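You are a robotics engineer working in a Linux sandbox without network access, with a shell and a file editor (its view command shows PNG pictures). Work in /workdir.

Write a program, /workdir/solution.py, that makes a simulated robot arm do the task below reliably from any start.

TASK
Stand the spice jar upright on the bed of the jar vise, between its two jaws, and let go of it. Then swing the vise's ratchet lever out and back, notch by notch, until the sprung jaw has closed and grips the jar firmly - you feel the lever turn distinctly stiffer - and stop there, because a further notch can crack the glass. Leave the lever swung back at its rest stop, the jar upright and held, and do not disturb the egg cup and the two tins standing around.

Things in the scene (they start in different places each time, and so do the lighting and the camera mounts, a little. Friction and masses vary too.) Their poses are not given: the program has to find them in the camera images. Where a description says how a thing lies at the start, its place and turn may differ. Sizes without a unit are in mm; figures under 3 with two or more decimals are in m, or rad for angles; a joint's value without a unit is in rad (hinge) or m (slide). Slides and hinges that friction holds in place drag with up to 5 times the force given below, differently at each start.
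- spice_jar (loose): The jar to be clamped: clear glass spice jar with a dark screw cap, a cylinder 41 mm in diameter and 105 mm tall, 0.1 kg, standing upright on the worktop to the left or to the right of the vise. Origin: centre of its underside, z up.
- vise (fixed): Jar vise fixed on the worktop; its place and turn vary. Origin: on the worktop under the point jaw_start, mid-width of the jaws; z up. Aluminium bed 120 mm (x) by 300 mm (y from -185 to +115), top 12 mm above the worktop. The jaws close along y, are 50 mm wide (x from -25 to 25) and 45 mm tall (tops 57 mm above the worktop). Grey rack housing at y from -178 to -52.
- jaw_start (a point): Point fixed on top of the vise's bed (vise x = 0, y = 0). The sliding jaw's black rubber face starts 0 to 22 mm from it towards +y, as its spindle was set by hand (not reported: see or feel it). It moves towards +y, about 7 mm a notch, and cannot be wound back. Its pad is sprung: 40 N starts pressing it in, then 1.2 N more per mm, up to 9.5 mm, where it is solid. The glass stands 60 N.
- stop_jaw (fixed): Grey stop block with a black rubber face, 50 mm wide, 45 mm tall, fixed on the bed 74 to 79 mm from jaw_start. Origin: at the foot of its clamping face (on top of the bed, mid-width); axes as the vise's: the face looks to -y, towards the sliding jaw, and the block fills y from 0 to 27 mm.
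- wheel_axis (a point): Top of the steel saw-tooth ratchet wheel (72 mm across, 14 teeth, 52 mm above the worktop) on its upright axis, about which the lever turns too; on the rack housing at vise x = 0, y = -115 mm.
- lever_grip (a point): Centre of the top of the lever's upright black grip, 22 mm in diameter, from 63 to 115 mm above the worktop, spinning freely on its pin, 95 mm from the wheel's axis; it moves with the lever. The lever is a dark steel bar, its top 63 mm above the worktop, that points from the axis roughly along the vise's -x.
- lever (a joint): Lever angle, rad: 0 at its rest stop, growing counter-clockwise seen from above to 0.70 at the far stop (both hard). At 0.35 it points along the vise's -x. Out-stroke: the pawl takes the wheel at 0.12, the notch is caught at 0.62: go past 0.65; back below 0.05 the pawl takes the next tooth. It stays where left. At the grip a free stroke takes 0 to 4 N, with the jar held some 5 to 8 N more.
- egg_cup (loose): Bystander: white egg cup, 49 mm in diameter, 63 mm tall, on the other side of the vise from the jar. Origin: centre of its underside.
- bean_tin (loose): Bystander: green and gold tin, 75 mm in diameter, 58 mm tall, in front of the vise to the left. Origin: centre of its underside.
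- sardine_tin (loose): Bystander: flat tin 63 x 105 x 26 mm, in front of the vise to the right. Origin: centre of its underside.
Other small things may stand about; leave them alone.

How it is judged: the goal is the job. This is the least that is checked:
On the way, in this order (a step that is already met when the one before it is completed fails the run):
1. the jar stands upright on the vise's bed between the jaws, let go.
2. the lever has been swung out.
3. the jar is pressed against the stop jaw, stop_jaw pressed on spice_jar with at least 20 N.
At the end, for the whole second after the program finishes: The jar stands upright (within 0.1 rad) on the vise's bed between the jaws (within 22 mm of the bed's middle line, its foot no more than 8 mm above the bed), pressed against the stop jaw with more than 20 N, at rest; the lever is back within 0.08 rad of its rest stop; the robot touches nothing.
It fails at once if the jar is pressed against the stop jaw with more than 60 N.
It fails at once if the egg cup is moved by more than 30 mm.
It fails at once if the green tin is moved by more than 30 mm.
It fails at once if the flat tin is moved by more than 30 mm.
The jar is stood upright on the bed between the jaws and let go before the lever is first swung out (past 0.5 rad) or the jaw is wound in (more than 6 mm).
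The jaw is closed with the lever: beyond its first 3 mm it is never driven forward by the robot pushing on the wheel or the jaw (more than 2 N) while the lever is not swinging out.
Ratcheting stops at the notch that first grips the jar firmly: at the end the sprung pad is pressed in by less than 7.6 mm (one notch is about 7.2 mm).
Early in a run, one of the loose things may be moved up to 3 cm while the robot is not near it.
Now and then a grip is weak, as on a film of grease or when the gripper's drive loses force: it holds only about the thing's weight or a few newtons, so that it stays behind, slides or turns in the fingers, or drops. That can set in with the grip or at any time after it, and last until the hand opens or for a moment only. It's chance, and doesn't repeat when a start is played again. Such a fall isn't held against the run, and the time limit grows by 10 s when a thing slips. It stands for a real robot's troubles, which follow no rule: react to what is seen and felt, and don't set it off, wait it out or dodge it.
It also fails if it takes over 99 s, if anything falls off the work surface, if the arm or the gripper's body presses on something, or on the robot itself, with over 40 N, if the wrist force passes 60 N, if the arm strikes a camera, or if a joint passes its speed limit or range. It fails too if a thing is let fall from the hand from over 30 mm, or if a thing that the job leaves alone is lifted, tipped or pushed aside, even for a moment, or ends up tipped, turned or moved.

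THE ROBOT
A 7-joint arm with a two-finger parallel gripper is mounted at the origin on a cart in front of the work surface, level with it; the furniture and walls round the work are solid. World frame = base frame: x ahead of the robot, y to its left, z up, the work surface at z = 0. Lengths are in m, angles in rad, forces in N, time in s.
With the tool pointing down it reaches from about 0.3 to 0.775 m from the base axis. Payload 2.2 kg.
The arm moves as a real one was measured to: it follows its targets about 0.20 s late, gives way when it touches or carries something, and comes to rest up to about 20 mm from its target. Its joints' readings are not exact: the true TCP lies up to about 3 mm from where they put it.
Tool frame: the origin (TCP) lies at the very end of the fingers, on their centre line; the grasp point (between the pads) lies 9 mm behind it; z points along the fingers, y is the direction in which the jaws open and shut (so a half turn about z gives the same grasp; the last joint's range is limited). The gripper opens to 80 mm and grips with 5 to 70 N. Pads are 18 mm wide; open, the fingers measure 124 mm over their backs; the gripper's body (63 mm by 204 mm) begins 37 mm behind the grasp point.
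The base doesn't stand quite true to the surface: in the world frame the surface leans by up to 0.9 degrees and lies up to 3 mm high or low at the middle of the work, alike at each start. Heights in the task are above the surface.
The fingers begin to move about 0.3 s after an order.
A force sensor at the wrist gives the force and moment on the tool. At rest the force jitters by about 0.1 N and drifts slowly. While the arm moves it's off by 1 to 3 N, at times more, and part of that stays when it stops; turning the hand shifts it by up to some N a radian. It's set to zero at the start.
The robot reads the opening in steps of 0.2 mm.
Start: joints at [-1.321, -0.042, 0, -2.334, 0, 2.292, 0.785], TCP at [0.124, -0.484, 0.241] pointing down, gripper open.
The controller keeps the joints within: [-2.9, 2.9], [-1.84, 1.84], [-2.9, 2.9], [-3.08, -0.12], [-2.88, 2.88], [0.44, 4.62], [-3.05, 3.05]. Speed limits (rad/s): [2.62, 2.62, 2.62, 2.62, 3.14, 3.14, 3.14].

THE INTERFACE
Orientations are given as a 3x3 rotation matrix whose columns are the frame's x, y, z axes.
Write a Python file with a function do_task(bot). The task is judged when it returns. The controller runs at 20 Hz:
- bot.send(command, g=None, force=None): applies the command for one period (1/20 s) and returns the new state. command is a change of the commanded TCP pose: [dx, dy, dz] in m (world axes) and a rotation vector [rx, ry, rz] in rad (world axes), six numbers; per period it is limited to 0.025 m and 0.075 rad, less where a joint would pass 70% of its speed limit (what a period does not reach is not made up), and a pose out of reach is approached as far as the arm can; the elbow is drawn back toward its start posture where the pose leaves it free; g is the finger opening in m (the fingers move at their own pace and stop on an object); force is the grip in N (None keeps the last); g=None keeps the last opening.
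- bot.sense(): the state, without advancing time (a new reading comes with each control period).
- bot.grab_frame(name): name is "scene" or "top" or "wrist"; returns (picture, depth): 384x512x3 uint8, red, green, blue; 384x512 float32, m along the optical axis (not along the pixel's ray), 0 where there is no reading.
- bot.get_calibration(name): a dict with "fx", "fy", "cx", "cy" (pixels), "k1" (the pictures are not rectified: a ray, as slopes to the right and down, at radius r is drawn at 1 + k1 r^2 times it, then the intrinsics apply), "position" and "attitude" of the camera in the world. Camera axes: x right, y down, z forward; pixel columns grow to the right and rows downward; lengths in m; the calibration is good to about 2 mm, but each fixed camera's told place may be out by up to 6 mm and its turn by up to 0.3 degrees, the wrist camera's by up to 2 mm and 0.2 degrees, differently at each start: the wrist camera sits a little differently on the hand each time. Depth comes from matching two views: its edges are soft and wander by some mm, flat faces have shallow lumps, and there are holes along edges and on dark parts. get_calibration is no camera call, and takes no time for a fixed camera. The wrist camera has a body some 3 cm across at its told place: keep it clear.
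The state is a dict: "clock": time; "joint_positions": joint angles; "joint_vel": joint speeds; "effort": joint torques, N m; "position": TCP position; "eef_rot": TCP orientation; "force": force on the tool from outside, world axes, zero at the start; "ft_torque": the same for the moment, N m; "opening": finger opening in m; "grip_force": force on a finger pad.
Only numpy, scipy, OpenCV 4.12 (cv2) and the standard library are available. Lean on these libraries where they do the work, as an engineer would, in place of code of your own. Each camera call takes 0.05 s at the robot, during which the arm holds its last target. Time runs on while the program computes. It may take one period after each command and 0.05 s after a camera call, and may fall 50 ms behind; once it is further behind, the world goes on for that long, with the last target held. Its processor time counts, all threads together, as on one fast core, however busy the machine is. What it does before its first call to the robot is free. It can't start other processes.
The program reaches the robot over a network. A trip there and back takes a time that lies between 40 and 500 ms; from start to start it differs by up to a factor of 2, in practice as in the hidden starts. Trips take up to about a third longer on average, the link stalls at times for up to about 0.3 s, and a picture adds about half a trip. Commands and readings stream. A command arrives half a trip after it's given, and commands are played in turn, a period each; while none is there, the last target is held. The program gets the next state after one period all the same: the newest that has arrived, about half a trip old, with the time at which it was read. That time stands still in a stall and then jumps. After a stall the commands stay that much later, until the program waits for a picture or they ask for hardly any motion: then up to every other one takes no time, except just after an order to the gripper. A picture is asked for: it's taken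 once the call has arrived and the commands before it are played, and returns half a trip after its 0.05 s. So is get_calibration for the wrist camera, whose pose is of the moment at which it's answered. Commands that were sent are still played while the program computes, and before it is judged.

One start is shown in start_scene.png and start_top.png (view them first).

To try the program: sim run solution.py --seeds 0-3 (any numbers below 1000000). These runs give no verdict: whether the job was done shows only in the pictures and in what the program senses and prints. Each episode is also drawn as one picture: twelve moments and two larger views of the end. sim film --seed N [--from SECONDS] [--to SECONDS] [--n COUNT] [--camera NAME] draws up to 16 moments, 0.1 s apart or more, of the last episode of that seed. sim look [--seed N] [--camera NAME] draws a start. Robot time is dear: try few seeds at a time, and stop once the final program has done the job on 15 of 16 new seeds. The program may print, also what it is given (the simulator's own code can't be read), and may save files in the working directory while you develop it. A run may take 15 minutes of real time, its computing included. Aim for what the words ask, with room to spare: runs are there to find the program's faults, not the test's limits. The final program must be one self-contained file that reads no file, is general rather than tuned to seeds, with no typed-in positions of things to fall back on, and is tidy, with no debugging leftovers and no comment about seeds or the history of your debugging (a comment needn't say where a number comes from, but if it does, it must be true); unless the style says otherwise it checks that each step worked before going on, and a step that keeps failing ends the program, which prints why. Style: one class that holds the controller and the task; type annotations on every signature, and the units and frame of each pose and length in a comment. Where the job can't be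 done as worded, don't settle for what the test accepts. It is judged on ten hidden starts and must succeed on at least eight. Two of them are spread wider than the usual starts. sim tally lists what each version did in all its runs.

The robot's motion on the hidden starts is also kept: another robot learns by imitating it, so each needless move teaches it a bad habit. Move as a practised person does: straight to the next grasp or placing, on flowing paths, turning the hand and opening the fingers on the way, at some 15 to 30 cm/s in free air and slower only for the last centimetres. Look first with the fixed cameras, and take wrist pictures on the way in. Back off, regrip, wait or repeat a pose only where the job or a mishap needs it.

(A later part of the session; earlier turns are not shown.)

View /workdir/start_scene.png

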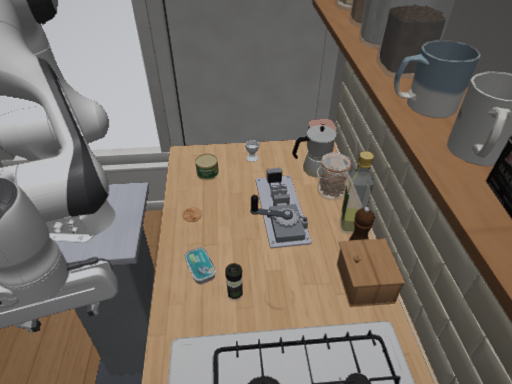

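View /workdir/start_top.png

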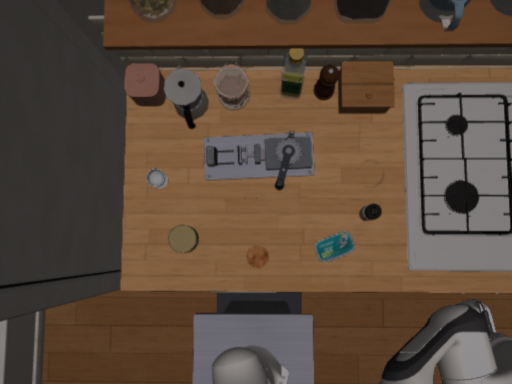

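```bash
cd /workdir; cat > solution.py <<'E'
"""Stand the spice jar in the jar vise and ratchet the jaw shut until it grips the jar.

Units are m, rad, N and s throughout. A pose is a 4x4 matrix, in the world (= base) frame unless
its comment says otherwise. A twist is a shift and a rotation vector, both in world axes.

Frames
  tool     origin at the fingertips, z along the fingers, y the way the fingers close
  surface  origin on the worktop, z its upward normal; a "height" is a z in this frame
  vise     origin on the worktop under jaw_start, y towards the stop jaw, z up
  jar      origin at the centre of its underside, z towards the cap
"""
from __future__ import annotations

from collections import deque
from typing import Any, Callable

import cv2
import numpy as np
from scipy.optimize import least_squares
from scipy.spatial import cKDTree
from scipy.spatial.transform import Rotation

Array = np.ndarray

# --- Robot ---
PERIOD = 0.05                       # s
DEAD_TIME, LAG_TIME = 0.05, 0.14    # s, how the arm trails a command that has arrived
TURN_RADIUS = 0.2                   # m of travel that one radian of turn counts as
PAD_DEPTH = 0.009                   # m, from the fingertips back to the grasp point, tool z
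GRIP_FORCE = 40.0                   # N
FREE_SPEED, NEAR_SPEED = 0.27, 0.12  # m/s, in free air and between things
ACCELERATION = 0.7                  # m/s^2
# Per joint: a (m), d (m) and alpha (rad) of its link frame, modified Denavit-Hartenberg.
LINKS = ((0, 0.333, 0), (0, 0, -np.pi / 2), (0, 0.316, np.pi / 2), (0.0825, 0, np.pi / 2),
         (-0.0825, 0.384, -np.pi / 2), (0, 0, np.pi / 2), (0.088, 0, np.pi / 2))
JOINT_LOW = np.array([-2.9, -1.84, -2.9, -3.08, -2.88, 0.44, -3.05])    # rad
JOINT_HIGH = np.array([2.9, 1.84, 2.9, -0.12, 2.88, 4.62, 3.05])        # rad
# Spheres (x, y, z, radius in m) that cover the gripper's body and the wrist, tool frame ...
BODY_BALLS = np.array(
    [(x, y, -0.066, 0.022) for x in (-0.012, 0.012) for y in np.linspace(-0.082, 0.082, 7)]
    + [(0, y, -0.095, 0.033) for y in np.linspace(-0.07, 0.07, 5)]
    + [(0, 0, z, 0.055) for z in (-0.15, -0.2, -0.25)] + [(0, 0.05, -0.135, 0.04)])
# ... and the end of the forearm, frame of link 5.
FOREARM_BALLS = np.array([(0, 0, 0, 0.06), (0, 0.072, 0, 0.06), (0, 0.08, -0.1, 0.045)])
POINT_DOWN = np.diag([1.0, -1.0, -1.0, 1.0])    # tool pose in an upright frame, fingers down

# --- Jar (m, jar frame) ---
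JAR_RADIUS, JAR_LENGTH = 0.0205, 0.105
JAR_GRASP_LEVELS = (0.086, 0.068)   # z of the grasp point, the preferred one first
JAR_OPENING = 0.07                  # m between the fingers on the way to and from the jar

# --- Vise (m, vise frame) ---
BED_TOP, JAW_TOP, JAW_HALF_WIDTH = 0.012, 0.057, 0.025
BED = ((-0.06, -0.185, -0.05), (0.06, 0.115, BED_TOP))      # boxes: lowest, highest corner
HOUSING = ((-0.042, -0.178, -0.05), (0.042, -0.052, 0.04))
STOP_BLOCK = ((-0.025, 0.0, -0.05), (0.025, 0.027, JAW_TOP))  # y counts from the stop face
STOP_FACE_RANGE = (0.074, 0.079)    # y
SLIDING_FACE_RANGE = (0.0, 0.022)   # y, before the first notch
WHEEL_Y, WHEEL_RADIUS, WHEEL_TOP = -0.115, 0.033, 0.052     # radius at half tooth depth
NOTCH = 0.0072                      # m of jaw travel

# --- Lever (lengths in m, vise frame; angles in rad from the rest stop) ---
LEVER_RADIUS, KNOB_RADIUS, KNOB_FOOT, KNOB_TOP = 0.095, 0.011, 0.063, 0.115
KNOB_GRASP_LEVEL = 0.093            # z of the grasp point on the lever's grip, the "knob"
KNOB_OPENING = 0.05                 # m between the fingers on the way to and from the knob
PAWL_ANGLE, MID_ANGLE, FAR_ANGLE = 0.12, 0.35, 0.70
# Once a notch is caught the wheel sinks back to one tooth past PAWL_ANGLE. The jar stays held only
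# if the lever turned stiff before that angle, less a little for the give of the pawl.
FIRM_ANGLE = PAWL_ANGLE + 2 * np.pi / 14 - 0.014
JAR_LOAD, JAR_LOAD_RISE = 6.6, 0.042    # N more at the knob with the jar held; rad it sets in over
LEVER_GIVE = 0.001                  # rad per N by which the hand seems to pass a stop
STROKE_SPEED, STROKE_END_SPEED = 0.13, 0.03     # m/s

ATTEMPTS = 4                        # tries of a step before the program gives up


def make_pose(rotation: Array, position: Array) -> Array:
    """Pose from a rotation matrix and a position (m) in the same frame."""
    pose = np.eye(4)
    pose[:3, :3], pose[:3, 3] = rotation, position
    return pose


def offset(x: float = 0.0, y: float = 0.0, z: float = 0.0, yaw: float = 0.0,
           pitch: float = 0.0) -> Array:
    """Pose in a parent frame: shifted by x, y, z (m), turned about z, then about its y (rad)."""
    return make_pose(Rotation.from_euler("ZY", [yaw, pitch]).as_matrix(), np.array([x, y, z]))


def into(frame: Array, points: Array) -> Array:
    """Points (m) in the coordinates of `frame`, given in the frame that its pose is given in."""
    return (points - frame[:3, 3]) @ frame[:3, :3]


def out_of(frames: Array, points: Array) -> Array:
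    """Inverse of `into`, for one pose or a stack of poses; points in m."""
    return points @ np.swapaxes(frames[..., :3, :3], -1, -2) + frames[..., None, :3, 3]


def twist_between(start: Array, goal: Array) -> Array:
    """Twist (m, rad) that takes the pose `start` to the pose `goal`; either may be a stack."""
    turn = Rotation.from_matrix(goal[..., :3, :3] @ np.swapaxes(start[..., :3, :3], -1, -2))
    return np.concatenate([goal[..., :3, 3] - start[..., :3, 3], turn.as_rotvec()], axis=-1)


def twisted(pose: Array, twist: Array) -> Array:
    """The pose moved by a twist (m, rad), turning about its own origin."""
    return make_pose(Rotation.from_rotvec(twist[3:]).as_matrix() @ pose[:3, :3],
                     pose[:3, 3] + twist[:3])


def solid_distance(excess: Array) -> Array:
    """Signed distance (m) to a solid, from how far (m) points lie past each of its extents."""
    return np.linalg.norm(np.maximum(excess, 0), axis=1) + np.minimum(excess.max(axis=1), 0)


def box_distance(points: Array, box: tuple) -> Array:
    """Signed distance (m) to a box whose corners (m) are in the frame of the points."""
    return solid_distance(np.maximum(np.array(box[0]) - points, points - np.array(box[1])))


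def cylinder_distance(points: Array, radius: float, length: float) -> Array:
    """Signed distance (m) to a cylinder (sizes in m) standing on the origin of the points' frame."""
    return solid_distance(np.column_stack([np.hypot(points[:, 0], points[:, 1]) - radius,
                                           np.abs(points[:, 2] - length / 2) - length / 2]))


def thinned(points: Array, count: int) -> Array:
    """About `count` of the points, spread evenly through the list."""
    return points[np.linspace(0, len(points) - 1, min(count, len(points))).astype(int)]


def clusters(points: Array, cell: float) -> list[Array]:
    """Groups of world points (m) that touch on a ground grid of `cell` m, the largest first."""
    if len(points) == 0:
        return []
    cells = ((points[:, :2] - points[:, :2].min(axis=0)) / cell).astype(int)
    grid = np.zeros(cells.max(axis=0) + 1, np.uint8)
    grid[cells[:, 0], cells[:, 1]] = 1
    labels = cv2.connectedComponents(grid)[1][cells[:, 0], cells[:, 1]]
    sizes = np.bincount(labels)
    return [points[labels == label] for label in np.argsort(-sizes) if sizes[label] >= 15]


def fit_cylinder(points: Array, guess: Array, radius: float, length: float,
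                 may_tilt: bool) -> tuple[Array, float]:
    """Pose of a cylinder's foot that best fits the points (m, in the frame `guess` is given in),
    and the share of the points that lie on it."""
    middle = guess @ offset(z=length / 2)
    local = into(middle, thinned(points, 400))

    def correction(x: Array) -> Array:
        turn = np.array([x[3], x[4], 0.0]) / length if may_tilt else np.zeros(3)
        return make_pose(cv2.Rodrigues(turn)[0], x[:3])

    def misfit(x: Array) -> Array:
        on_foot = into(correction(x), local) + (0, 0, length / 2)
        return np.r_[cylinder_distance(on_foot, radius, length), 0.05 * x]

    fit = least_squares(misfit, np.zeros(5 if may_tilt else 3), loss="cauchy", f_scale=0.002,
                        x_scale=0.01, ftol=1e-4, max_nfev=25)
    share = float(np.mean(np.abs(fit.fun[:len(local)]) < 0.003))
    return middle @ correction(fit.x) @ offset(z=-length / 2), share


def link_poses(joints: Array) -> Array:
    """World poses of the seven links, shape (n, 7, 4, 4), for n sets of joint angles (rad)."""
    poses, chain = [], np.eye(4)
    for angle, (a, d, alpha) in zip(joints.T, LINKS):
        cos, sin = np.cos(alpha), np.sin(alpha)
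        fixed = np.array([[1, 0, 0, a], [0, cos, -sin, -d * sin], [0, sin, cos, d * cos],
                          [0, 0, 0, 1]])
        turn = np.tile(np.eye(4), (len(joints), 1, 1))
        turn[:, 0, 0] = turn[:, 1, 1] = np.cos(angle)
        turn[:, 1, 0], turn[:, 0, 1] = np.sin(angle), -np.sin(angle)
        chain = chain @ fixed @ turn
        poses.append(chain)
    return np.stack(poses, axis=1)


def rounded_path(corners: list[Array]) -> Array:
    """Points (m, world) 2 mm apart along the line through `corners`, with the corners rounded."""
    kept = [corners[0]]
    for corner in corners[1:-1]:
        if min(np.linalg.norm(corner - kept[-1]), np.linalg.norm(corner - corners[-1])) > 0.004:
            kept.append(corner)
    kept.append(corners[-1])
    points, t = [kept[0]], np.linspace(0, 1, 40)[:, None]
    for before, corner, after in zip(kept, kept[1:], kept[2:]):
        entry, leave = (corner + (end - corner) * min(0.5, 0.08 / np.linalg.norm(end - corner))
                        for end in (before, after))
        points.extend((1 - t) ** 2 * entry + 2 * t * (1 - t) * corner + t ** 2 * leave)
    line = np.array(points + [kept[-1]])
    run = np.r_[0, np.cumsum(np.linalg.norm(np.diff(line, axis=0), axis=1))]
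    stations = np.linspace(0, run[-1], max(12, int(run[-1] / 0.002)))
    return np.column_stack([np.interp(stations, run, axis) for axis in line.T])


class JarClamper:
    """The arm's controller, the perception and the steps of the task."""

    def __init__(self, bot: Any) -> None:
        self.bot = bot
        self.state = bot.sense()
        self.command = self.hand            # tool pose that the commands sent so far add up to
        self.target = self.hand             # tool pose at which the hand is meant to be
        self.bias = np.zeros(6)             # twist from target to command that offsets droop
        self.sent: deque = deque(maxlen=40)  # (time of arrival in s, twist) of recent commands
        self.forces: deque = deque([self.state["force"]], maxlen=10)    # N, world axes
        self.trip = 0.1                     # s, network round trip
        self.opening = self.state["opening"]    # m, as last ordered
        self.order_due = False              # the ordered opening has yet to be sent
        # Tool pose in the frame of link 7.
        self.flange = np.linalg.inv(
            link_poses(self.state["joint_positions"][None])[0, 6]) @ self.hand
        self.lens = bot.get_calibration("wrist")
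        # Wrist camera pose in the tool frame.
        self.mount = np.linalg.inv(self.hand) @ make_pose(self.lens["attitude"],
                                                          self.lens["position"])
        self.rays: dict[str, Array] = {}    # per camera: ray of unit depth per pixel, camera axes

        self.surface = np.eye(4)            # pose of the worktop
        self.scenery = cKDTree(np.zeros((1, 3)))    # all that stood there at first but the jar
        self.obstacles = self.scenery       # what the hand keeps clear of; both in m, world
        self.vise = np.eye(4)               # pose of the vise
        self.stop_face = float(np.mean(STOP_FACE_RANGE))    # m, vise y
        self.sliding_face = SLIDING_FACE_RANGE[0]           # m, vise y, before the first notch
        self.held: Array | None = None      # pose of the jar in the tool frame while it is carried
        self.force_zero = np.zeros(3)       # N, world axes, read just before gripping the knob
        self.angle_error = 0.0              # rad by which the far stop was felt past FAR_ANGLE
        self.stroke_velocity = 0.0          # m/s of the target along vise y

    # ----------------------------------------------------------------------------- controller

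    @property
    def hand(self) -> Array:
        """Measured tool pose."""
        return make_pose(self.state["eef_rot"], self.state["position"])

    @property
    def up(self) -> Array:
        """Normal of the worktop, world axes."""
        return self.surface[:3, 2]

    def heights(self, points: Array) -> Array:
        """Heights (m) of world points (m) above the worktop."""
        return (points - self.surface[:3, 3]) @ self.up

    def pending(self) -> Array:
        """Twist (m, rad) that has been commanded but does not show in the newest state yet."""
        if not self.sent:
            return np.zeros(6)
        arrivals, twists = map(np.array, zip(*self.sent))
        ages = np.maximum(self.state["clock"] - arrivals - DEAD_TIME, 0)
        return np.exp(-ages / LAG_TIME) @ twists

    def order_fingers(self, opening: float) -> None:
        """Have the fingers go to `opening` (m), starting with the next command."""
        self.order_due = self.order_due or opening != self.opening
        self.opening = opening

    def step(self, target: Array, correct: bool = True) -> None:
        """Command the tool pose `target` for one period. With `correct`, learn the offset that
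        friction and load leave between command and hand; leave it off while touching things."""
        twist = twist_between(self.command, twisted(target, self.bias))
        twist /= max(1.0, np.linalg.norm(twist[:3]) / 0.024, np.linalg.norm(twist[3:]) / 0.074)
        clock = self.state["clock"]
        arrival = max(clock + self.trip, self.sent[-1][0] + PERIOD if self.sent else 0.0)
        self.sent.append((arrival, twist))
        self.state = self.bot.send(twist, self.opening if self.order_due else None, GRIP_FORCE)
        self.command, self.target, self.order_due = twisted(self.command, twist), target, False
        self.forces.append(self.state["force"])
        if correct and self.state["clock"] > clock:
            scale = np.repeat([1.0, TURN_RADIUS], 3)
            pending = self.pending()
            error = (twist_between(self.hand, self.command) - pending - self.bias) * scale
            # An error along the way of travel is mostly one of timing, so it is not learnt.
            travel = pending * scale
            error -= travel * (travel @ error) / (travel @ travel + 0.008 ** 2)
            gain = 0.35 / (1 + travel @ travel / 0.035 ** 2)
            self.bias = np.clip(self.bias * scale + gain * error, -0.04, 0.04) / scale

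    def hold(self, done: Callable[[], bool], timeout: float, correct: bool = True) -> bool:
        """Keep the target until `done()` or for `timeout` s; tell whether `done()` came true."""
        for _ in range(round(timeout / PERIOD)):
            if done():
                return True
            self.step(self.target, correct)
        return done()

    def within(self, distance: float) -> bool:
        """Whether the hand is within `distance` (m) of its target."""
        return bool(np.linalg.norm(self.state["position"] - self.target[:3, 3]) < distance)

    def give_way(self) -> None:
        """Stop pushing: make the place where the hand is the target."""
        start, rest = self.target, twist_between(self.target, self.hand)
        for share in np.linspace(0.25, 1, 4):
            self.step(twisted(start, share * rest), correct=False)

    def path_poses(self, corners: list[Array], goal: Array) -> Array:
        """Tool poses from the target by way of `corners` (m, world) to the pose `goal`. The hand
        turns in the middle of the way."""
        points = rounded_path([self.target[:3, 3], *corners, goal[:3, 3]])
        run = np.linspace(0, 1, len(points))
        margin = min(0.25, 0.03 / (0.002 * len(points)))
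        share = (1 - np.cos(np.pi * np.clip((run - margin) / (1 - 1.5 * margin), 0, 1))) / 2
        turns = Rotation.from_rotvec(np.outer(share, twist_between(self.target, goal)[3:]))
        poses = np.tile(np.eye(4), (len(points), 1, 1))
        poses[:, :3, :3], poses[:, :3, 3] = turns.as_matrix() @ self.target[:3, :3], points
        return poses

    def follow(self, poses: Array, speed: float, trouble: Callable[[], bool],
               end_speed: float = 0.0) -> bool:
        """Move through tool `poses` at up to `speed` (m/s), easing in and out, and arrive at
        `end_speed` (m/s). Break off and return False as soon as `trouble()`."""
        twists = twist_between(poses[:-1], poses[1:])
        moves = twists * np.repeat([1.0, TURN_RADIUS], 3)
        lengths = np.linalg.norm(moves, axis=1) + 1e-9
        run = np.r_[0, np.cumsum(lengths)]
        bends = np.linalg.norm(np.diff(moves / lengths[:, None], axis=0), axis=1) / lengths[1:]
        limits = np.r_[0, np.sqrt(1.5 * ACCELERATION / (bends + 1e-6)), end_speed]
        limits = np.minimum(np.minimum(limits, speed), 0.025 + (run[-1] - run) / 0.14)
        speeds = np.sqrt(np.min(limits ** 2 + 2 * ACCELERATION * np.abs(run[:, None] - run), axis=1))
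        times = np.r_[0, np.cumsum(2 * lengths / (speeds[:-1] + speeds[1:]))]
        count = max(1, int(np.ceil(times[-1] / PERIOD)))
        for place in np.interp(np.linspace(0, times[-1], count + 1)[1:], times, range(len(poses))):
            index = min(int(place), len(twists) - 1)
            self.step(twisted(poses[index], twists[index] * (place - index)))
            if trouble():
                return False
        return True

    def jar_lost(self) -> bool:
        """Whether the jar should be in the hand but is not."""
        return self.held is not None and self.state["opening"] < 2 * JAR_RADIUS - 0.008

    def bumped(self, limit: float = 12.0) -> bool:
        """Whether the wrist force has jumped by `limit` (N) in the last half second."""
        return bool(np.linalg.norm(self.forces[-1] - self.forces[0]) > limit)

    def travel(self, goal: Array, back_off: float = 0.0) -> bool:
        """Draw the hand back by `back_off` (m, along the tool), then take it to the tool pose
        `goal` on the lowest arc that is clear. False if it bumps or loses the jar."""
        start, end = out_of(self.target, np.array([[0, 0, -back_off]]))[0], goal[:3, 3]
        best_room, best = -np.inf, None
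        for level in min(start[2], end[2]) + np.arange(0, 0.2, 0.015):     # m, world z
            corners = [np.r_[point[:2], max(point[2], level)] for point in (start, end)]
            middle = np.mean(corners, axis=0)
            if np.hypot(*middle[:2]) < 0.36:    # swing round the base, not close past it
                corners.insert(1, np.r_[middle[:2] * 0.38 / np.hypot(*middle[:2]), middle[2]])
            poses = self.path_poses([start, *corners] if back_off else corners, goal)
            samples = thinned(poses, 24)
            rooms = self.clearance(samples, self.hand_balls())
            # Next to its ends the way cannot be much clearer than they are.
            for index in (0, -1):
                away = np.linalg.norm(samples[:, :3, 3] - samples[index, :3, 3], axis=1)
                rooms = rooms + np.maximum(0.022 - rooms[index] - 0.25 * away, 0)
            if rooms.min() > best_room + 0.002:
                best_room, best = rooms.min(), poses
            if best_room > 0.018:
                break
        if self.follow(best, FREE_SPEED, lambda: self.bumped() or self.jar_lost()):
            return True
        if not self.jar_lost():
            self.give_way()
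        return False

    def reach_down(self, goal: Array, end_speed: float = 0.0) -> bool:
        """Line the hand up over the tool pose `goal` and lower it there; False if it is blocked."""
        axis = goal[:3, 2] if self.held is None else -self.up
        way = goal[:3, 3] - self.target[:3, 3]
        aside = np.linalg.norm(way - axis * (way @ axis))
        corner = goal[:3, 3] - axis * (way @ axis) * np.interp(aside, [0.004, 0.015], [0.7, 1.0])
        if self.follow(self.path_poses([corner], goal), NEAR_SPEED,
                       lambda: self.bumped(7.0) or self.jar_lost(), end_speed):
            return True
        self.give_way()
        return False

    def grip(self, width: float) -> bool:
        """Close the fingers as the hand arrives; tell whether they hold a thing `width` m thick."""
        self.hold(lambda: self.within(0.005), 0.6)
        self.order_fingers(0.0)
        self.hold(lambda: self.state["opening"] < width + 0.012, 1.2)
        self.force_zero = np.median(np.array(self.forces)[-5:], axis=0)
        self.hold(lambda: self.state["grip_force"] > 0.6 * GRIP_FORCE, 0.8, correct=False)
        return (abs(self.state["opening"] - width) < 0.004
                and self.state["grip_force"] > 0.6 * GRIP_FORCE)

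    def let_go(self, opening: float) -> None:
        """Open the fingers towards `opening` (m) and wait until they are clear of what they held."""
        clear = min(self.state["opening"] + 0.006, opening - 0.002)
        self.held = None
        self.order_fingers(opening)
        self.hold(lambda: self.state["opening"] > clear, 1.5, correct=False)

    # ------------------------------------------------------------------------------- planning

    def hand_balls(self) -> Array:
        """Spheres (x, y, z, radius in m, tool frame) that cover the hand and what it carries."""
        half = (self.opening if self.held is None else 2 * JAR_RADIUS) / 2
        balls = [BODY_BALLS, [(*self.mount[:3, 3], 0.024)],
                 [(0, side * (half + radius - 0.002), z, radius) for side in (-1, 1)
                  for z, radius in ((-0.008, 0.01), (-0.022, 0.012), (-0.038, 0.014))]]
        if self.held is not None:
            axis = np.outer(np.linspace(0.012, JAR_LENGTH - 0.012, 5), [0, 0, 1])
            balls.append(np.column_stack([out_of(self.held, axis), np.full(5, JAR_RADIUS)]))
        return np.vstack(balls)

    def clearance(self, poses: Array, balls: Array) -> Array:
        """Per pose, the room (m) round spheres (m) that are fixed in the frame it is the pose of."""
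        centres = out_of(poses, balls[:, :3])
        distances = np.minimum(self.obstacles.query(centres, distance_upper_bound=0.1)[0], 0.1)
        # The worktop's place is known better than that of the things on it.
        return np.min(np.minimum(distances, self.heights(centres) + 0.012) - balls[:, 3], axis=1)

    def postures(self, goals: Array) -> tuple[Array, Array]:
        """Joint angles (rad) that the arm would end up in on moving to each tool pose, and whether
        each of them is reached well within the joints' ranges."""
        joints = np.tile(self.state["joint_positions"], (len(goals), 1))
        for share in (1 / 8, 1 / 7, 1 / 6, 1 / 5, 1 / 4, 1 / 3, 1 / 2, 1, 1, 1):
            links = link_poses(joints)
            tools = links[:, 6] @ self.flange
            error = twist_between(tools, goals)
            axes, arms = links[:, :, :3, 2], tools[:, None, :3, 3] - links[:, :, :3, 3]
            jacobian = np.concatenate([np.cross(axes, arms), axes], axis=2)
            # The third joint, which swings the elbow out, moves only where the others cannot do it.
            weighted = jacobian * np.array([1, 1, 0.05, 1, 1, 1, 1])[:, None]
            normal = np.swapaxes(jacobian, 1, 2) @ weighted + 1e-4 * np.eye(6)
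            joints += (weighted @ np.linalg.solve(normal, share * error[..., None]))[..., 0]
        in_range = np.all((joints > JOINT_LOW + 0.1) & (joints < JOINT_HIGH - 0.1), axis=1)
        return joints, in_range & (np.linalg.norm(error, axis=1) < 0.01) & (joints[:, 3] < -0.7)

    def choose_pose(self, goals: Array, costs: Array, balls: Array, what: str) -> Array:
        """The tool pose among `goals` with the best mix of low cost and room for the arm and for
        `balls` (m, tool frame), both at the pose and on the way down to it."""
        order = np.argsort(costs)
        best_cost, best = np.inf, None
        for first in range(0, len(order), 16):
            batch = order[first:first + 16]
            if costs[batch[0]] >= best_cost:
                break
            joints, reachable = self.postures(goals[batch])
            room = np.min([self.clearance(goals[batch], balls),
                           self.clearance(goals[batch] @ offset(z=-0.05), balls),
                           self.clearance(link_poses(joints)[:, 4], FOREARM_BALLS)], axis=0)
            totals = costs[batch] + 4 * np.maximum(1 - room / 0.03, 0) ** 2
            totals[~reachable | (room < 0.002)] = np.inf
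            if totals.min() < best_cost:
                best_cost, best = totals.min(), goals[batch[totals.argmin()]]
        if best is None:
            raise RuntimeError(f"there is no room for the hand to {what}")
        return best

    def turn_costs(self, goals: Array) -> Array:
        """Cost of the turns (rad) from the target to each tool pose and on to the lever."""
        return (0.2 * np.linalg.norm(twist_between(self.target, goals)[:, 3:], axis=1)
                + 0.4 * np.linalg.norm(twist_between(self.vise @ POINT_DOWN, goals)[:, 3:], axis=1))

    def choose_grasp(self, jar: Array) -> Array:
        """Tool pose for gripping the jar at the pose `jar` so that it can be set down upright."""
        angles = np.array([(yaw, lean) for yaw in np.arange(24) * np.pi / 12
                           for lean in np.arange(-4, 5) * 0.25])
        turns = np.tile(np.eye(4), (len(angles), 1, 1))
        turns[:, :3, :3] = Rotation.from_euler("ZY", angles).as_matrix()
        goals = np.concatenate([jar @ offset(z=level) @ turns @ POINT_DOWN @ offset(z=PAD_DEPTH)
                                for level in JAR_GRASP_LEVELS])
        # The hand leans by `tilt` on picking the jar up, and by its lean on setting it down.
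        tilt = np.arccos(np.clip(-goals[:, :3, 2] @ self.up, -1, 1))
        costs = (self.turn_costs(goals) + 3 * tilt ** 2 + 2 * np.tile(angles[:, 1], 2) ** 2
                 + np.repeat([0.0, 0.6], len(angles)))
        usable = (tilt < 1.1) & (np.abs(goals[:, :3, 1] @ self.up) < 0.3)
        return self.choose_pose(goals[usable], costs[usable], self.hand_balls(), "grip the jar")

    def back_off_from(self, jar: Array, tool: Array) -> float:
        """Distance (m) to draw the tool pose back along its axis so that the fingertips are 2 cm
        higher than all of the jar at the pose `jar`."""
        ends = self.heights(out_of(jar, np.array([[0, 0, 0], [0, 0, JAR_LENGTH]])))
        top = ends.max() + JAR_RADIUS * np.linalg.norm(np.cross(jar[:3, 2], self.up))
        return max(0.0, float((top + 0.02 - self.heights(tool[:3, 3])) / (-tool[:3, 2] @ self.up)))

    # ----------------------------------------------------------------------------- perception

    def photograph(self, name: str) -> tuple[Array, Array]:
        """Points (m, world) that the named camera sees, and how bright each is (0 to 255)."""
        before, start = self.hand, self.state["clock"]
        picture, depth = self.bot.grab_frame(name)
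        self.state = self.bot.sense()
        if name == "wrist":
            # The picture is a little older than the state that comes with it.
            age = min(1.0, (PERIOD + self.trip / 2) / max(self.state["clock"] - start, PERIOD))
            camera = twisted(self.hand, age * twist_between(self.hand, before)) @ self.mount
            lens, stride = self.lens, 2
        else:
            lens, stride = self.bot.get_calibration(name), 1
            camera = make_pose(lens["attitude"], lens["position"])
        if name not in self.rays:
            self.rays[name] = self.pixel_rays(lens, depth.shape, stride)
        # Readings on a step in depth float between the near and the far side, so they are dropped.
        window = np.ones((3, 3), np.uint8)
        spread = cv2.dilate(depth, window) - cv2.erode(np.where(depth > 0, depth, 9), window)
        good = ((depth > 0) & (spread < 0.045 * depth))[::stride, ::stride]
        points = out_of(camera, self.rays[name][good] * depth[::stride, ::stride][good][:, None])
        shades = cv2.cvtColor(picture, cv2.COLOR_RGB2GRAY)[::stride, ::stride][good]
        ahead = (points[:, 0] > 0.24) & (np.hypot(points[:, 0], points[:, 1]) < 1.0)
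        return points[ahead], shades[ahead]

    @staticmethod
    def pixel_rays(lens: dict, shape: tuple, stride: int) -> Array:
        """Rays of unit depth (camera axes) through every `stride`-th pixel of a picture."""
        rows, columns = np.mgrid[:shape[0]:stride, :shape[1]:stride]
        matrix = np.array([[lens["fx"], 0, lens["cx"]], [0, lens["fy"], lens["cy"]], [0, 0, 1]])
        slopes = cv2.undistortPoints(np.dstack([columns, rows]).reshape(-1, 1, 2).astype(float),
                                     matrix, np.array([lens["k1"], 0, 0, 0]))
        return np.dstack([slopes.reshape(*rows.shape, 2), np.ones(rows.shape)])

    def look(self) -> tuple[Array, Array]:
        """A wrist picture as `photograph` gives it, without the worktop, whose height it updates."""
        points, shades = self.photograph("wrist")
        heights = self.heights(points)
        flat = heights[np.abs(heights) < 0.008]
        if len(flat) > 2000:
            self.surface = self.surface @ offset(z=float(np.median(flat)))
        return points, shades

    @staticmethod
    def fit_worktop(points: Array) -> Array:
        """Pose of the worktop in a cloud of world points (m), its origin in the middle of it."""
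        low = thinned(points[(np.abs(points[:, 2]) < 0.03) & (np.abs(points[:, 1]) < 0.35)], 3000)
        middle = low.mean(axis=0)
        terms = np.column_stack([low[:, :2] - middle[:2], np.ones(len(low))])
        slope_x, slope_y, level = least_squares(lambda x: terms @ x - low[:, 2], np.zeros(3),
                                                loss="cauchy", f_scale=0.002).x
        return make_pose(Rotation.from_rotvec([slope_y, -slope_x, 0]).as_matrix(),
                         np.r_[middle[:2], level])

    def survey(self) -> Array:
        """Find the worktop, the vise and the obstacles with the fixed cameras; return the jar's pose."""
        clouds, delays = [], []
        for name in ("top", "scene"):
            start = self.bot.sense()["clock"]
            clouds.append(self.photograph(name)[0])
            delays.append(self.state["clock"] - start)
        self.trip = float(np.clip((min(delays) - PERIOD) / 1.5, 0.04, 0.5))
        self.rays["wrist"] = self.pixel_rays(self.lens, self.rays["top"].shape[:2], 2)
        # Each camera's told pose is a little off, so both clouds are laid on one common worktop.
        planes = [self.fit_worktop(cloud) for cloud in clouds]
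        self.surface = twisted(planes[0], twist_between(*planes) / 2)
        self.surface[2, 3] = np.clip(self.surface[2, 3], -0.004, 0.004)
        clouds = [cloud + np.outer(into(plane, cloud)[:, 2] - self.heights(cloud), self.up)
                  for plane, cloud in zip(planes, clouds)]
        self.search_vise(clouds[0])
        jar = self.search_standing_jar(clouds[0])
        if jar is None:
            jar = self.search_standing_jar(clouds[1])
        if jar is None:
            raise RuntimeError("neither fixed camera shows the jar")
        points = np.vstack(clouds)
        points = points[(self.heights(points) > 0.009) & (points[:, 2] < 0.6)]
        points = points[cylinder_distance(into(jar, points), JAR_RADIUS, JAR_LENGTH) > 0.02]
        cells = np.round(points / 0.006).astype(int) @ np.array([1, 1000, 1000_000])
        self.scenery = cKDTree(points[np.unique(cells, return_index=True)[1]], balanced_tree=False)
        self.obstacles = self.scenery
        return jar

    def search_vise(self, points: Array) -> None:
        """Find the vise in a view from above (world points, m) by matching its relief."""
        cell, half = 0.005, 40      # m per cell of the height map; cells from template centre to rim
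        local = into(self.surface, points)
        local = local[local[:, 2] < 0.3]
        corner = local[:, :2].min(axis=0) - half * cell / 2
        cells = np.round((local[:, :2] - corner) / cell).astype(int)
        relief = np.zeros(cells.max(axis=0) + half // 2, np.float32)
        relief[cells[:, 0], cells[:, 1]] = np.clip(local[:, 2], 0, 0.07)
        grid = np.mgrid[-half:half + 1, -half:half + 1].reshape(2, -1).T * cell
        grid = np.column_stack([grid, np.zeros(len(grid))])
        best_misfit = np.inf
        for yaw in np.arange(-1.2, 1.21, 0.1):
            plan = into(offset(yaw=yaw), grid)
            on_bed = box_distance(plan, BED)
            template = np.select(
                [np.hypot(plan[:, 0], plan[:, 1] - WHEEL_Y) < WHEEL_RADIUS,
                 box_distance(plan, HOUSING) < 0,
                 box_distance(plan - (0, self.stop_face, 0), STOP_BLOCK) < 0, on_bed < 0],
                [WHEEL_TOP, HOUSING[1][2], JAW_TOP, BED_TOP]).reshape(2 * half + 1, -1)
            mask = (on_bed < 0.015).reshape(template.shape)
            misfits = cv2.matchTemplate(relief, template.astype(np.float32), cv2.TM_SQDIFF,
                                        mask=mask.astype(np.float32)) / mask.sum()
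            misfit, _, (column, row), _ = cv2.minMaxLoc(misfits)
            if misfit < best_misfit:
                x, y = corner + (np.array([row, column]) + half) * cell
                best_misfit, self.vise = misfit, self.surface @ offset(x, y, yaw=yaw)
        if best_misfit > 0.016 ** 2 or not self.fit_vise(points, 0.005):
            raise RuntimeError("the top camera does not show the vise")

    def fit_vise(self, points: Array, tolerance: float) -> bool:
        """Refine the vise's pose and its stop face from world points (m) that are good to about
        `tolerance` (m); tell whether they show the vise."""
        local = into(self.vise, thinned(points, 20000) if tolerance < 0.003 else points)
        x, y, z = local.T
        sliding_jaw = (np.abs(x) < 0.035) & (y > -0.045) & (y < 0.06)
        lever = (x < 0.02) & (y < -0.06) & (z > WHEEL_TOP + 0.006)
        local = local[(np.abs(x) < 0.078) & (y > -0.2) & (y < 0.133) & (z < 0.068)
                      & ~sliding_jaw & ~lever]
        if len(local) < 500:
            return False
        local = thinned(local, 1500)

        def misfit(change: Array) -> Array:
            at = into(offset(*change[:3], yaw=change[3] / TURN_RADIUS), local)
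            distances = [at[:, 2], box_distance(at, BED), box_distance(at, HOUSING),
                         box_distance(at - (0, self.stop_face + change[4], 0), STOP_BLOCK),
                         cylinder_distance(at - (0, WHEEL_Y, 0), WHEEL_RADIUS, WHEEL_TOP)]
            return np.r_[np.min(distances, axis=0), change[4]]

        fit = least_squares(misfit, np.zeros(5), loss="soft_l1", f_scale=tolerance / 2,
                            x_scale=0.01, ftol=1e-3, max_nfev=15)
        if np.mean(np.abs(fit.fun) < 2 * tolerance) < 0.75:
            return False
        self.vise = self.vise @ offset(*fit.x[:3], yaw=fit.x[3] / TURN_RADIUS)
        self.stop_face = float(np.clip(self.stop_face + fit.x[4], STOP_FACE_RANGE[0] - 0.002,
                                       STOP_FACE_RANGE[1] + 0.002))
        return True

    def measure_sliding_face(self, points: Array) -> None:
        """Read the place of the sliding jaw's face from a wrist picture (world points, m)."""
        x, y, z = into(self.vise, points).T
        jaw = y[(np.abs(x) < JAW_HALF_WIDTH - 0.003) & (z > 0.025) & (z < JAW_TOP + 0.002)
                & (y > -0.006) & (y < SLIDING_FACE_RANGE[1] + 0.005)]
        if len(jaw) > 20:
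            self.sliding_face = float(np.clip(np.percentile(jaw, 90), *SLIDING_FACE_RANGE))

    def upright_at(self, point: Array, height: float) -> Array:
        """Upright pose, turned like the vise, at `height` (m) over or under a world point (m)."""
        return make_pose(self.vise[:3, :3], point + self.up * (height - self.heights(point)))

    def search_standing_jar(self, points: Array) -> Array | None:
        """Pose of the free-standing thing with the jar's height and width in a fixed camera's
        world points (m), or None."""
        heights = self.heights(points)
        best_misfit, best = 0.03, None
        for group in clusters(points[(heights > 0.075) & (heights < 0.3)], 0.006):
            top = np.percentile(self.heights(group), 90)
            centre, radius = cv2.minEnclosingCircle(group[:, :2].astype(np.float32))
            guess = self.upright_at(np.r_[centre, top], 0.0)
            misfit = 1.5 * abs(top - JAR_LENGTH) + 2 * abs(radius - JAR_RADIUS - 0.002)
            x, y, _ = into(self.vise, guess[:3, 3])
            is_knob = np.hypot(x, y - WHEEL_Y) < LEVER_RADIUS + 0.012 and x < -0.06
            if misfit < best_misfit and not is_knob and np.hypot(*centre) < 0.82:
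                best_misfit, best = misfit, guess
        return best

    def off_hand(self, points: Array) -> Array:
        """Which world points (m) do not belong to the gripper."""
        x, y, z = into(self.hand, points).T
        fingers = (np.abs(x) < 0.018) & (np.abs(y) > self.state["opening"] / 2 - 0.005) & (z < 0.008)
        return ~((np.abs(x) < 0.06) & (np.abs(y) < 0.115) & (fingers | (z < -0.038)))

    def spot_jar(self, points: Array, shades: Array) -> Array | None:
        """Pose of the jar, standing or fallen, among those of the world points (m) that are new
        to the scene, or None. `shades` is their brightness."""
        heights = self.heights(points)
        raised = (heights > 0.012) & (heights < 0.135) & self.off_hand(points)
        points, shades = points[raised], shades[raised]
        sample = thinned(points, 5000)
        new = sample[self.scenery.query(sample, distance_upper_bound=0.016)[0] > 0.016]
        for group in clusters(new, 0.008)[:5]:
            tall = self.heights(group)
            top = np.percentile(tall, 95)
            if JAR_LENGTH - 0.01 < top < JAR_LENGTH + BED_TOP + 0.01:
                guess = self.upright_at(group[tall > top - 0.008].mean(axis=0), top - JAR_LENGTH)
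                jar, share = fit_cylinder(group, guess, JAR_RADIUS, JAR_LENGTH, False)
                if share > 0.7:
                    return jar
            jar = self.fit_fallen_jar(group, points, shades)
            if jar is not None:
                return jar
        return None

    def fit_fallen_jar(self, group: Array, points: Array, shades: Array) -> Array | None:
        """Pose of the jar if the cluster `group` is the jar lying or leaning, else None. `points`
        (m, world, as is `group`) with their brightness `shades` tell its cap from its foot."""
        axis = np.linalg.svd(group - group.mean(axis=0), full_matrices=False)[2][0]
        along = (group - group.mean(axis=0)) @ axis
        if not 0.06 < np.ptp(along) < JAR_LENGTH + 0.03:
            return None
        turn = Rotation.align_vectors([axis, self.up], [[0, 0, 1], [1, 0, 0]], [np.inf, 1])[0]
        guess = make_pose(turn.as_matrix(), group.mean(axis=0)) @ offset(
            x=-0.7 * JAR_RADIUS, z=(along.min() + along.max() - JAR_LENGTH) / 2)
        jar, share = fit_cylinder(group, guess, JAR_RADIUS, JAR_LENGTH, True)
        if share < 0.7:
            return None
        local = into(jar, points)
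        on_jar = cylinder_distance(local, JAR_RADIUS, JAR_LENGTH) < 0.003
        ends = [shades[on_jar & (np.abs(local[:, 2] - z) < 0.009)]
                for z in (0.012, JAR_LENGTH - 0.012)]
        if min(map(len, ends)) < 5:
            return None
        cap_is_up = np.mean(ends[1]) < np.mean(ends[0])
        return jar if cap_is_up else jar @ offset(z=JAR_LENGTH) @ POINT_DOWN

    def search_lost_jar(self) -> Array:
        """Pose of the jar after a mishap, once it has come to rest."""
        last = None
        for name in ("wrist",) * 2 + ("wrist", "top", "scene") * 6:
            points, shades = self.photograph(name)
            jar = self.spot_jar(points, shades)
            if jar is None:
                self.hold(lambda: False, 0.15)
                continue
            if last is not None and np.linalg.norm(jar[:3, 3] - last[:3, 3]) < (
                    0.004 if name == "wrist" else 0.015):
                return jar
            last = jar
            self.hold(lambda: False, 0.15)
        if last is None:
            raise RuntimeError("the jar got away and no camera shows it")
        return last

    def measure_held_jar(self, points: Array) -> bool:
        """Update where the jar sits in the hand from a wrist picture (world points, m); tell
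        whether it is seen there."""
        local = into(self.pictured_hand, points)
        between_fingers = (np.abs(local[:, 1]) < JAR_RADIUS - 0.004) & (local[:, 2] > -0.04)
        near = cylinder_distance(into(self.held, local), JAR_RADIUS, JAR_LENGTH) < 0.03
        on_jar = local[between_fingers & near & (self.heights(points) > JAW_TOP + 0.01)]
        if len(on_jar) < 100:
            return False
        held, share = fit_cylinder(on_jar, self.held, JAR_RADIUS, JAR_LENGTH, True)
        if share > 0.7:
            self.held = held
        return share > 0.7

    def stands_in_vise(self, jar: Array) -> bool:
        """Whether the jar at the pose `jar` is upright on the bed between the jaws."""
        x, y, z = into(self.vise, jar[:3, 3])
        return bool(jar[:3, 2] @ self.up > np.cos(0.1) and abs(x) < 0.014
                    and self.sliding_face < y < self.stop_face and abs(z - BED_TOP) < 0.008)

    def sees_jar_in_vise(self, points: Array) -> bool:
        """Whether a wrist picture (world points, m) shows the jar standing between the jaws."""
        local = into(self.seat(), points)
        near = points[(np.hypot(local[:, 0], local[:, 1]) < 0.045) & self.off_hand(points)
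                      & (local[:, 2] > JAW_TOP - BED_TOP + 0.008) & (local[:, 2] < 0.115)]
        if len(near) < 60:
            return False
        jar, share = fit_cylinder(near, self.seat(), JAR_RADIUS, JAR_LENGTH, True)
        return share > 0.7 and self.stands_in_vise(jar)

    def spot_knob(self, points: Array) -> Array | None:
        """Place (m, vise frame) of the foot of the lever's knob in a wrist picture (world points,
        m), or None."""
        local = into(self.vise, points[self.off_hand(points)])
        x, y, z = local.T
        knob = local[(np.abs(np.hypot(x, y - WHEEL_Y) - LEVER_RADIUS) < 0.02) & (x < -0.07)
                     & (z > KNOB_FOOT + 0.012) & (z < KNOB_TOP + 0.006)]
        if len(knob) < 30:
            return None
        guess = offset(*np.median(knob[:, :2], axis=0), KNOB_FOOT)
        foot, share = fit_cylinder(knob, guess, KNOB_RADIUS, KNOB_TOP - KNOB_FOOT, False)
        return foot[:3, 3] if share > 0.7 else None

    # -------------------------------------------------------------------------------- the jar

    def seat(self) -> Array:
        """Pose for the jar on the bed: close to the stop jaw, with room to lower it."""
        return self.vise @ offset(y=self.stop_face - JAR_RADIUS - 0.0055, z=BED_TOP)

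    def pick_jar(self, jar: Array, back_off: float) -> bool:
        """Grip the jar, last seen at the pose `jar`, after drawing the hand back by `back_off` m."""
        self.order_fingers(JAR_OPENING)
        grasp = self.choose_grasp(jar)
        if not self.travel(grasp @ offset(z=-self.back_off_from(jar, grasp)), back_off):
            return False
        points, shades = self.look()
        near = np.linalg.norm(into(jar, points) - (0, 0, JAR_LENGTH / 2), axis=1) < 0.12
        seen = self.spot_jar(points[near], shades[near])
        if seen is None:
            return False
        if np.linalg.norm(seen[:3, 3] - jar[:3, 3]) > 0.02 or seen[:3, 2] @ jar[:3, 2] < 0.995:
            grasp = self.choose_grasp(seen)
        else:
            spot = np.array([[0, 0, JAR_GRASP_LEVELS[0]]])
            grasp[:3, 3] += (out_of(seen, spot) - out_of(jar, spot))[0]
        if not (self.reach_down(grasp) and self.grip(2 * JAR_RADIUS)):
            return False
        # In the hand the jar lies across the pads and midway between them.
        foot, axis = into(self.hand, seen[:3, 3]), seen[:3, 2] @ self.state["eef_rot"]
        self.held = offset(foot[0], 0, foot[2], pitch=np.arctan2(-axis[0], -axis[2])) @ POINT_DOWN
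        return True

    def place_jar(self) -> bool:
        """Carry the jar to the vise, stand it between the jaws and let go of it."""
        yaws = np.arange(24) * np.pi / 12
        goals = np.array([self.seat() @ offset(yaw=yaw) for yaw in yaws]) @ np.linalg.inv(self.held)
        goal = self.choose_pose(goals, self.turn_costs(goals), self.hand_balls()[:-5],
                                "set the jar down")
        spin = np.linalg.inv(self.seat()) @ goal @ self.held     # jar pose in the seat's frame
        over = offset(z=JAW_TOP - BED_TOP + 0.022)
        self.target = twisted(self.target, np.zeros(6))
        for _ in range(ATTEMPTS):
            if not self.travel(self.seat() @ over @ spin @ np.linalg.inv(self.held)):
                if self.jar_lost():
                    return False
                continue
            self.hold(lambda: self.within(0.008), 0.4)
            points, _ = self.look()
            if self.jar_lost():
                return False
            if not (self.measure_held_jar(points) and self.fit_vise(points, 0.002)):
                continue
            self.measure_sliding_face(points)
            goal = self.seat() @ spin @ np.linalg.inv(self.held)
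            if self.set_down(goal):
                self.let_go(JAR_OPENING)
                return True
            if self.jar_lost():
                return False
        raise RuntimeError("the jar cannot be lowered between the jaws")

    def set_down(self, goal: Array) -> bool:
        """Lower the jar until it is felt on the bed, as it should be at the tool pose `goal`."""
        if not self.reach_down(twisted(goal, np.r_[0.004 * self.up, 0, 0, 0]), 0.025):
            return False
        carrying = np.median(np.array(self.forces) @ self.up)      # N
        for depth in np.arange(-0.003, 0.012, 0.025 * PERIOD):     # m below the goal
            self.step(twisted(goal, np.r_[-depth * self.up, 0, 0, 0]))
            above = (self.state["position"] - goal[:3, 3]) @ self.up
            push = self.state["force"] @ self.up - carrying
            if self.jar_lost() or (push > 7 and above > 0.005):
                self.give_way()
                return False
            if above < -0.002 or (push > 2 and above < 0.004):
                break
        self.target = twisted(self.target, np.r_[min(depth, 0.004) * self.up, 0, 0, 0])
        return True

    # ------------------------------------------------------------------------------ the lever

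    def knob_grasp(self, x: float, y: float) -> Array:
        """Tool pose that grips the knob at x, y (m, vise frame), closing along the stroke."""
        return self.vise @ offset(x, y, KNOB_GRASP_LEVEL - PAD_DEPTH) @ POINT_DOWN

    @staticmethod
    def knob_place(angle: float) -> Array:
        """x, y (m, vise frame) of the knob at a lever angle (rad)."""
        return np.array([-LEVER_RADIUS * np.cos(angle - MID_ANGLE),
                         WHEEL_Y - LEVER_RADIUS * np.sin(angle - MID_ANGLE)])

    @staticmethod
    def lever_angle(y: float) -> float:
        """Lever angle (rad) that puts the knob at y (m, vise frame)."""
        return MID_ANGLE + float(np.arcsin(np.clip((WHEEL_Y - y) / LEVER_RADIUS, -0.9, 0.9)))

    def look_at_lever(self, angle: float, back_off: float) -> Array:
        """Draw the hand back by `back_off` (m), take it over the knob, expected at the lever angle
        `angle` (rad), and return a wrist picture (world points, m)."""
        lookout = self.knob_grasp(*self.knob_place(angle)) @ offset(z=-0.06)
        for _ in range(ATTEMPTS):
            if self.travel(lookout, back_off):
                return self.look()[0]
            back_off = 0.03
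        raise RuntimeError("the hand keeps bumping into something on its way over the lever")

    def take_lever(self, points: Array) -> None:
        """Grip the knob that a wrist picture (world points, m) shows; look again if that fails."""
        angle = 0.0
        for _ in range(ATTEMPTS):
            knob = self.spot_knob(points)
            if knob is not None:
                angle = self.lever_angle(knob[1])
                self.order_fingers(KNOB_OPENING)
                if self.reach_down(self.knob_grasp(*knob[:2])) and self.grip(2 * KNOB_RADIUS):
                    self.stroke_velocity = 0.0
                    return
            print("The lever's grip was missed; trying again.")
            points = self.leave_lever(angle)
        raise RuntimeError("the lever's grip cannot be taken")

    def leave_lever(self, angle: float) -> Array:
        """Let go of the knob, which is at about the lever angle `angle` (rad), rise over it and
        return a wrist picture (world points, m)."""
        self.order_fingers(KNOB_OPENING)
        self.give_way()
        self.let_go(KNOB_OPENING)
        return self.look_at_lever(angle, max(0.0, 0.135 - self.heights(self.target[:3, 3])))

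    def feel_lever(self) -> tuple[float, float]:
        """Angle (rad) of the gripped lever, and the force (N) at the knob against swinging out."""
        pads = into(self.vise, out_of(self.hand, np.array([[0, 0, -PAD_DEPTH]])))[0]
        angle = self.lever_angle(pads[1]) - self.angle_error
        outward = self.vise[:3, :2] @ (np.sin(angle - MID_ANGLE), -np.cos(angle - MID_ANGLE))
        return angle, float((self.force_zero - self.state["force"]) @ outward)

    def swing(self, goal: float, done: Callable[[float, float], bool]) -> None:
        """Swing the lever towards the stop at the angle `goal` (rad) until `done(angle, force)`,
        which gets what `feel_lever` gives. If the knob slips, grip it anew and go on."""
        heading = 1.0 if goal < MID_ANGLE else -1.0     # along vise y
        slips, deadline = 0, self.state["clock"] + 10
        while True:
            angle, force = self.feel_lever()
            if abs(self.state["opening"] - 2 * KNOB_RADIUS) > 0.004:
                slips += 1
                if slips >= ATTEMPTS:
                    raise RuntimeError("the lever's grip keeps slipping from the fingers")
                print(f"The lever's grip slipped at {angle:.2f} rad; gripping it anew.")
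                self.take_lever(self.leave_lever(angle))
                deadline = self.state["clock"] + 10
                continue
            if done(angle, force):
                return
            if abs(force) > 38 or self.state["clock"] > deadline:
                self.leave_lever(angle)
                raise RuntimeError(f"the lever is stuck at {angle:.2f} rad, with {force:.0f} N")
            # Push along the fingers' closing direction only, and keep to the knob's arc across it.
            ahead = self.knob_place(angle)[1] + self.pending()[:3] @ self.vise[:3, 1]
            left = heading * (self.knob_place(goal)[1] - ahead)
            wanted = heading * np.clip(left / 0.18, STROKE_END_SPEED, STROKE_SPEED)
            self.stroke_velocity += np.clip(wanted - self.stroke_velocity,
                                            -ACCELERATION * PERIOD, ACCELERATION * PERIOD)
            y = into(self.vise, self.target[:3, 3])[1] + self.stroke_velocity * PERIOD
            x = self.knob_place(np.clip(self.lever_angle(ahead), 0, FAR_ANGLE))[0]
            self.step(self.knob_grasp(x, y), correct=False)

    def swing_back(self) -> None:
        """Swing the lever back to its rest stop."""
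        self.swing(0.0, lambda angle, force: angle < 0.02)

    def first_stroke(self) -> float:
        """Swing the lever out against its far stop, which tells its angle exactly. The jaw cannot
        reach the jar yet, so return the force (N) that a free stroke takes."""
        felt: list[tuple[float, float]] = []

        def free_force() -> float:
            return float(np.median([force for angle, force in felt if 0.18 < angle < 0.62]))

        def at_stop(angle: float, force: float) -> bool:
            felt.append((angle, force))
            return (angle > 0.64 and len(felt) > 3 and angle - felt[-3][0] < 0.008
                    and min(force, felt[-2][1]) > free_force() + 2.5)

        self.swing(FAR_ANGLE, at_stop)
        angle, force = felt[-1]
        self.angle_error = angle - LEVER_GIVE * (force - free_force()) - FAR_ANGLE
        if abs(self.angle_error) > 0.07:
            raise RuntimeError("the lever stopped where its far stop cannot be")
        return free_force()

    @staticmethod
    def stiff_from(felt: Array, free_force: float) -> tuple[float, float]:
        """Angle (rad) at which the lever turned stiff, inf if it did not, and the force (N) it took
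        before that, from rows of angle and force along an out-stroke."""
        angles, forces = felt.T
        onsets = np.r_[np.inf, np.arange(0.1, 0.69, 0.002)]
        loads = JAR_LOAD * np.clip((angles - onsets[:, None]) / JAR_LOAD_RISE + 0.5, 0, 1)
        # The force reading may have drifted a little since the stroke before.
        drifts = np.clip(np.median(forces - free_force - loads, axis=1), -1.5, 1.5)
        misfits = np.abs(forces - free_force - loads - drifts[:, None]).sum(axis=1)
        best = np.flatnonzero(misfits < misfits.min() + 1e-6)
        best = best[0] if best[0] == 0 else best[len(best) // 2]
        return float(onsets[best]), free_force + float(drifts[best])

    def next_stroke(self, free_force: float, jar_touched: bool) -> tuple[float, float]:
        """Swing the lever out for one more notch and return what `stiff_from` makes of it.
        `jar_touched` tells that the jaw met the jar at the very end of the stroke before."""
        felt: list[tuple[float, float]] = []

        def done(angle: float, force: float) -> bool:
            if angle > FAR_ANGLE - 0.02:
                return True
            if angle > PAWL_ANGLE and (not felt or angle > felt[-1][0]):
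                felt.append((angle, force))
            # Stiff from the outset, unannounced: the jar is held already, so no further notch.
            return (not jar_touched and 0.2 < angle < 0.45
                    and self.stiff_from(np.array(felt), free_force)[0] < PAWL_ANGLE + 0.035
                    and force > free_force + 0.7 * JAR_LOAD)

        self.swing(FAR_ANGLE, done)
        return self.stiff_from(np.array(felt), free_force)

    def ratchet(self) -> None:
        """Work the gripped lever until a notch grips the jar, and leave it at its rest stop."""
        gap = self.stop_face - self.sliding_face - 2 * JAR_RADIUS     # m of jaw travel to the jar
        free_force, onset = self.first_stroke(), np.inf
        print(f"Notch 1: free at {free_force:.1f} N; the jaw had {gap * 1000:.1f} mm to go.")
        self.swing_back()
        for notch in range(2, int(np.ceil((gap + 0.004) / NOTCH)) + 1):
            onset, free_force = self.next_stroke(free_force, onset < FAR_ANGLE)
            print(f"Notch {notch}: " + (f"stiff from {onset:.3f} rad." if onset < FAR_ANGLE
                                        else f"free at {free_force:.1f} N."))
            self.swing_back()
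            if onset < FIRM_ANGLE:
                return
        self.leave_lever(0.0)
        raise RuntimeError("the jaw should have reached the jar, but the lever never turned stiff")

    # ------------------------------------------------------------------------------- the task

    def load_vise(self, jar: Array) -> Array:
        """Get the jar, seen at the pose `jar`, to stand in the vise. Return the wrist picture (world
        points, m) from over the lever that shows it there."""
        for _ in range(ATTEMPTS):
            if self.stands_in_vise(jar) or (self.pick_jar(jar, 0.0) and self.place_jar()):
                back_off = self.back_off_from(self.seat(), self.target) + 0.008
                points = self.look_at_lever(0.0, back_off)
                self.fit_vise(points, 0.002)
                if self.sees_jar_in_vise(points):
                    return points
            print(f"The jar is not where it should be at {self.state['clock']:.1f} s; looking for it.")
            self.let_go(JAR_OPENING)
            rise = max(0.0, 0.19 - self.heights(self.target[:3, 3]))
            self.follow(self.path_poses([], twisted(self.target, np.r_[rise * self.up, 0, 0, 0])),
                        FREE_SPEED, self.bumped)
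            jar = self.search_lost_jar()
        raise RuntimeError("the jar could not be stood in the vise")

    def finish(self) -> None:
        """Let go of the lever, and check that it is at rest and that the jar still stands."""
        for _ in range(ATTEMPTS):
            points = self.leave_lever(0.0)
            knob = self.spot_knob(points)
            if knob is None:
                continue
            angle = self.lever_angle(knob[1])
            if angle < 0.06:
                if not self.sees_jar_in_vise(points):
                    raise RuntimeError("the jar is no longer seen upright between the jaws")
                print(f"The jar is clamped; the lever rests at {angle:.3f} rad.")
                return
            self.take_lever(points)
            self.swing_back()
        raise RuntimeError("the lever is not seen at its rest stop")

    def run(self) -> None:
        """Do the whole job."""
        self.take_lever(self.load_vise(self.survey()))
        self.ratchet()
        self.finish()


def do_task(bot: Any) -> None:
    """Clamp the spice jar in the vise; if a step keeps failing, stop and print why."""
    try:
        JarClamper(bot).run()
    except RuntimeError as failure:
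        print(f"Stopped: {failure}.")
E
python3 - <<'E'
s=open('/workdir/solution.py').read()
s=s.replace("""            camera = twisted(self.hand, age * twist_between(self.hand, before)) @ self.mount
""","""            self.pictured_hand = twisted(self.hand, age * twist_between(self.hand, before))
            camera = self.pictured_hand @ self.mount
""").replace("x, y, z = into(self.hand, points).T","x, y, z = into(self.pictured_hand, points).T")
s=s.replace("""        self.rays: dict""","""        self.pictured_hand = self.hand      # tool pose when the last picture was taken
        self.rays: dict""").replace("        self.target = twisted(self.target, np.zeros(6))\n","")
s=s.replace("""            lens, stride = self.bot.get_calibration(name), 1
""","""            self.pictured_hand = self.hand
            lens, stride = self.bot.get_calibration(name), 1
""")
open('/workdir/solution.py','w').write(s)
E
cat > dev/off.py <<'E'
import sys,pickle,glob,time,numpy as np,cv2
sys.path[:0]=['/workdir','/workdir/dev']
cv2.setNumThreads(1)
import solution as S
from scipy.spatial.transform import Rotation as Rot
np.set_printoptions(linewidth=220,suppress=True,precision=4)
class Fake:
    def __init__(s,st,cals): s.st=st; s.cals=cals; s.fr={}
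    def sense(s): return s.st
    def get_calibration(s,n): return s.cals[n]
    def grab_frame(s,n):
        f=s.fr[n]; s.st=f.get('after',s.st); return f['pic'],f['depth']
def from_cap(f):
    o=pickle.load(open(f,'rb')); b=Fake(o['s'],{n:o[n][2] for n in('top','scene','wrist')}); b.fr={n:dict(pic=o[n][0],depth=o[n][1]) for n in('top','scene')}; return b
def from_rec(f):
    o=pickle.load(open(f,'rb')); c={}
    for n,cal,st,_ in o['cals']:
        if n=='wrist': c.setdefault(n,cal); st0=st; break
    b=Fake(st0,c)
    for fr in o['frames']:
        if fr['name']!='wrist' and fr['name'] not in b.fr: b.fr[fr['name']]=fr; c[fr['name']]=fr['cal']
    return b,o
def shot(c,fr):
    c.state=fr['before']; c.bot.fr[fr['name']]=fr; return c.look() if fr['name']=='wrist' else c.photograph(fr['name'])
def pv(T): return np.r_[T[:3,3]*1e3,Rot.from_matrix(T[:3,:3]).as_euler('ZYX')].round(3)
def timed(f,*a):
    t=time.process_time(); r=f(*a); print('   [%s %.0f ms]'%(f.__name__,(time.process_time()-t)*1e3),end=''); return r
if __name__=='__main__':
    for f in sorted(glob.glob('data/cap_*')):
        c=S.JarClamper(from_cap(f)); j=timed(c.survey); c.opening=0.07; g=timed(c.choose_grasp,j); print('\n',pv(c.vise),c.stop_face,pv(j),'\n',pv(g),c.postures(g[None]),c.clearance(g[None],c.hand_balls()))
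    b,o=from_rec(glob.glob('data/ex1_*')[0]); c=S.JarClamper(b); j=c.survey(); print(pv(c.vise),pv(j),c.trip,c.flange); F=o['frames']; v0=c.vise
    for i in (2,3,4):
        P,sh=timed(shot,c,F[i]); print(i,pv(timed(c.spot_jar,P,sh)))
    c.held=S.offset(0,0,0.08)@S.POINT_DOWN
    for i in (6,7,8,9,10):
        c.vise=v0; c.stop_face=0.0765
        P,sh=shot(c,F[i]); ok=timed(c.fit_vise,P,0.002); c.measure_sliding_face(P); print(i,ok,pv(c.vise),c.stop_face,c.sliding_face)
        if i<8: print(timed(c.measure_held_jar,P),pv(c.held))
        else: print(timed(c.sees_jar_in_vise,P),timed(c.spot_knob,P))
E
OMP_NUM_THREADS=1 python3 dev/off.py
```

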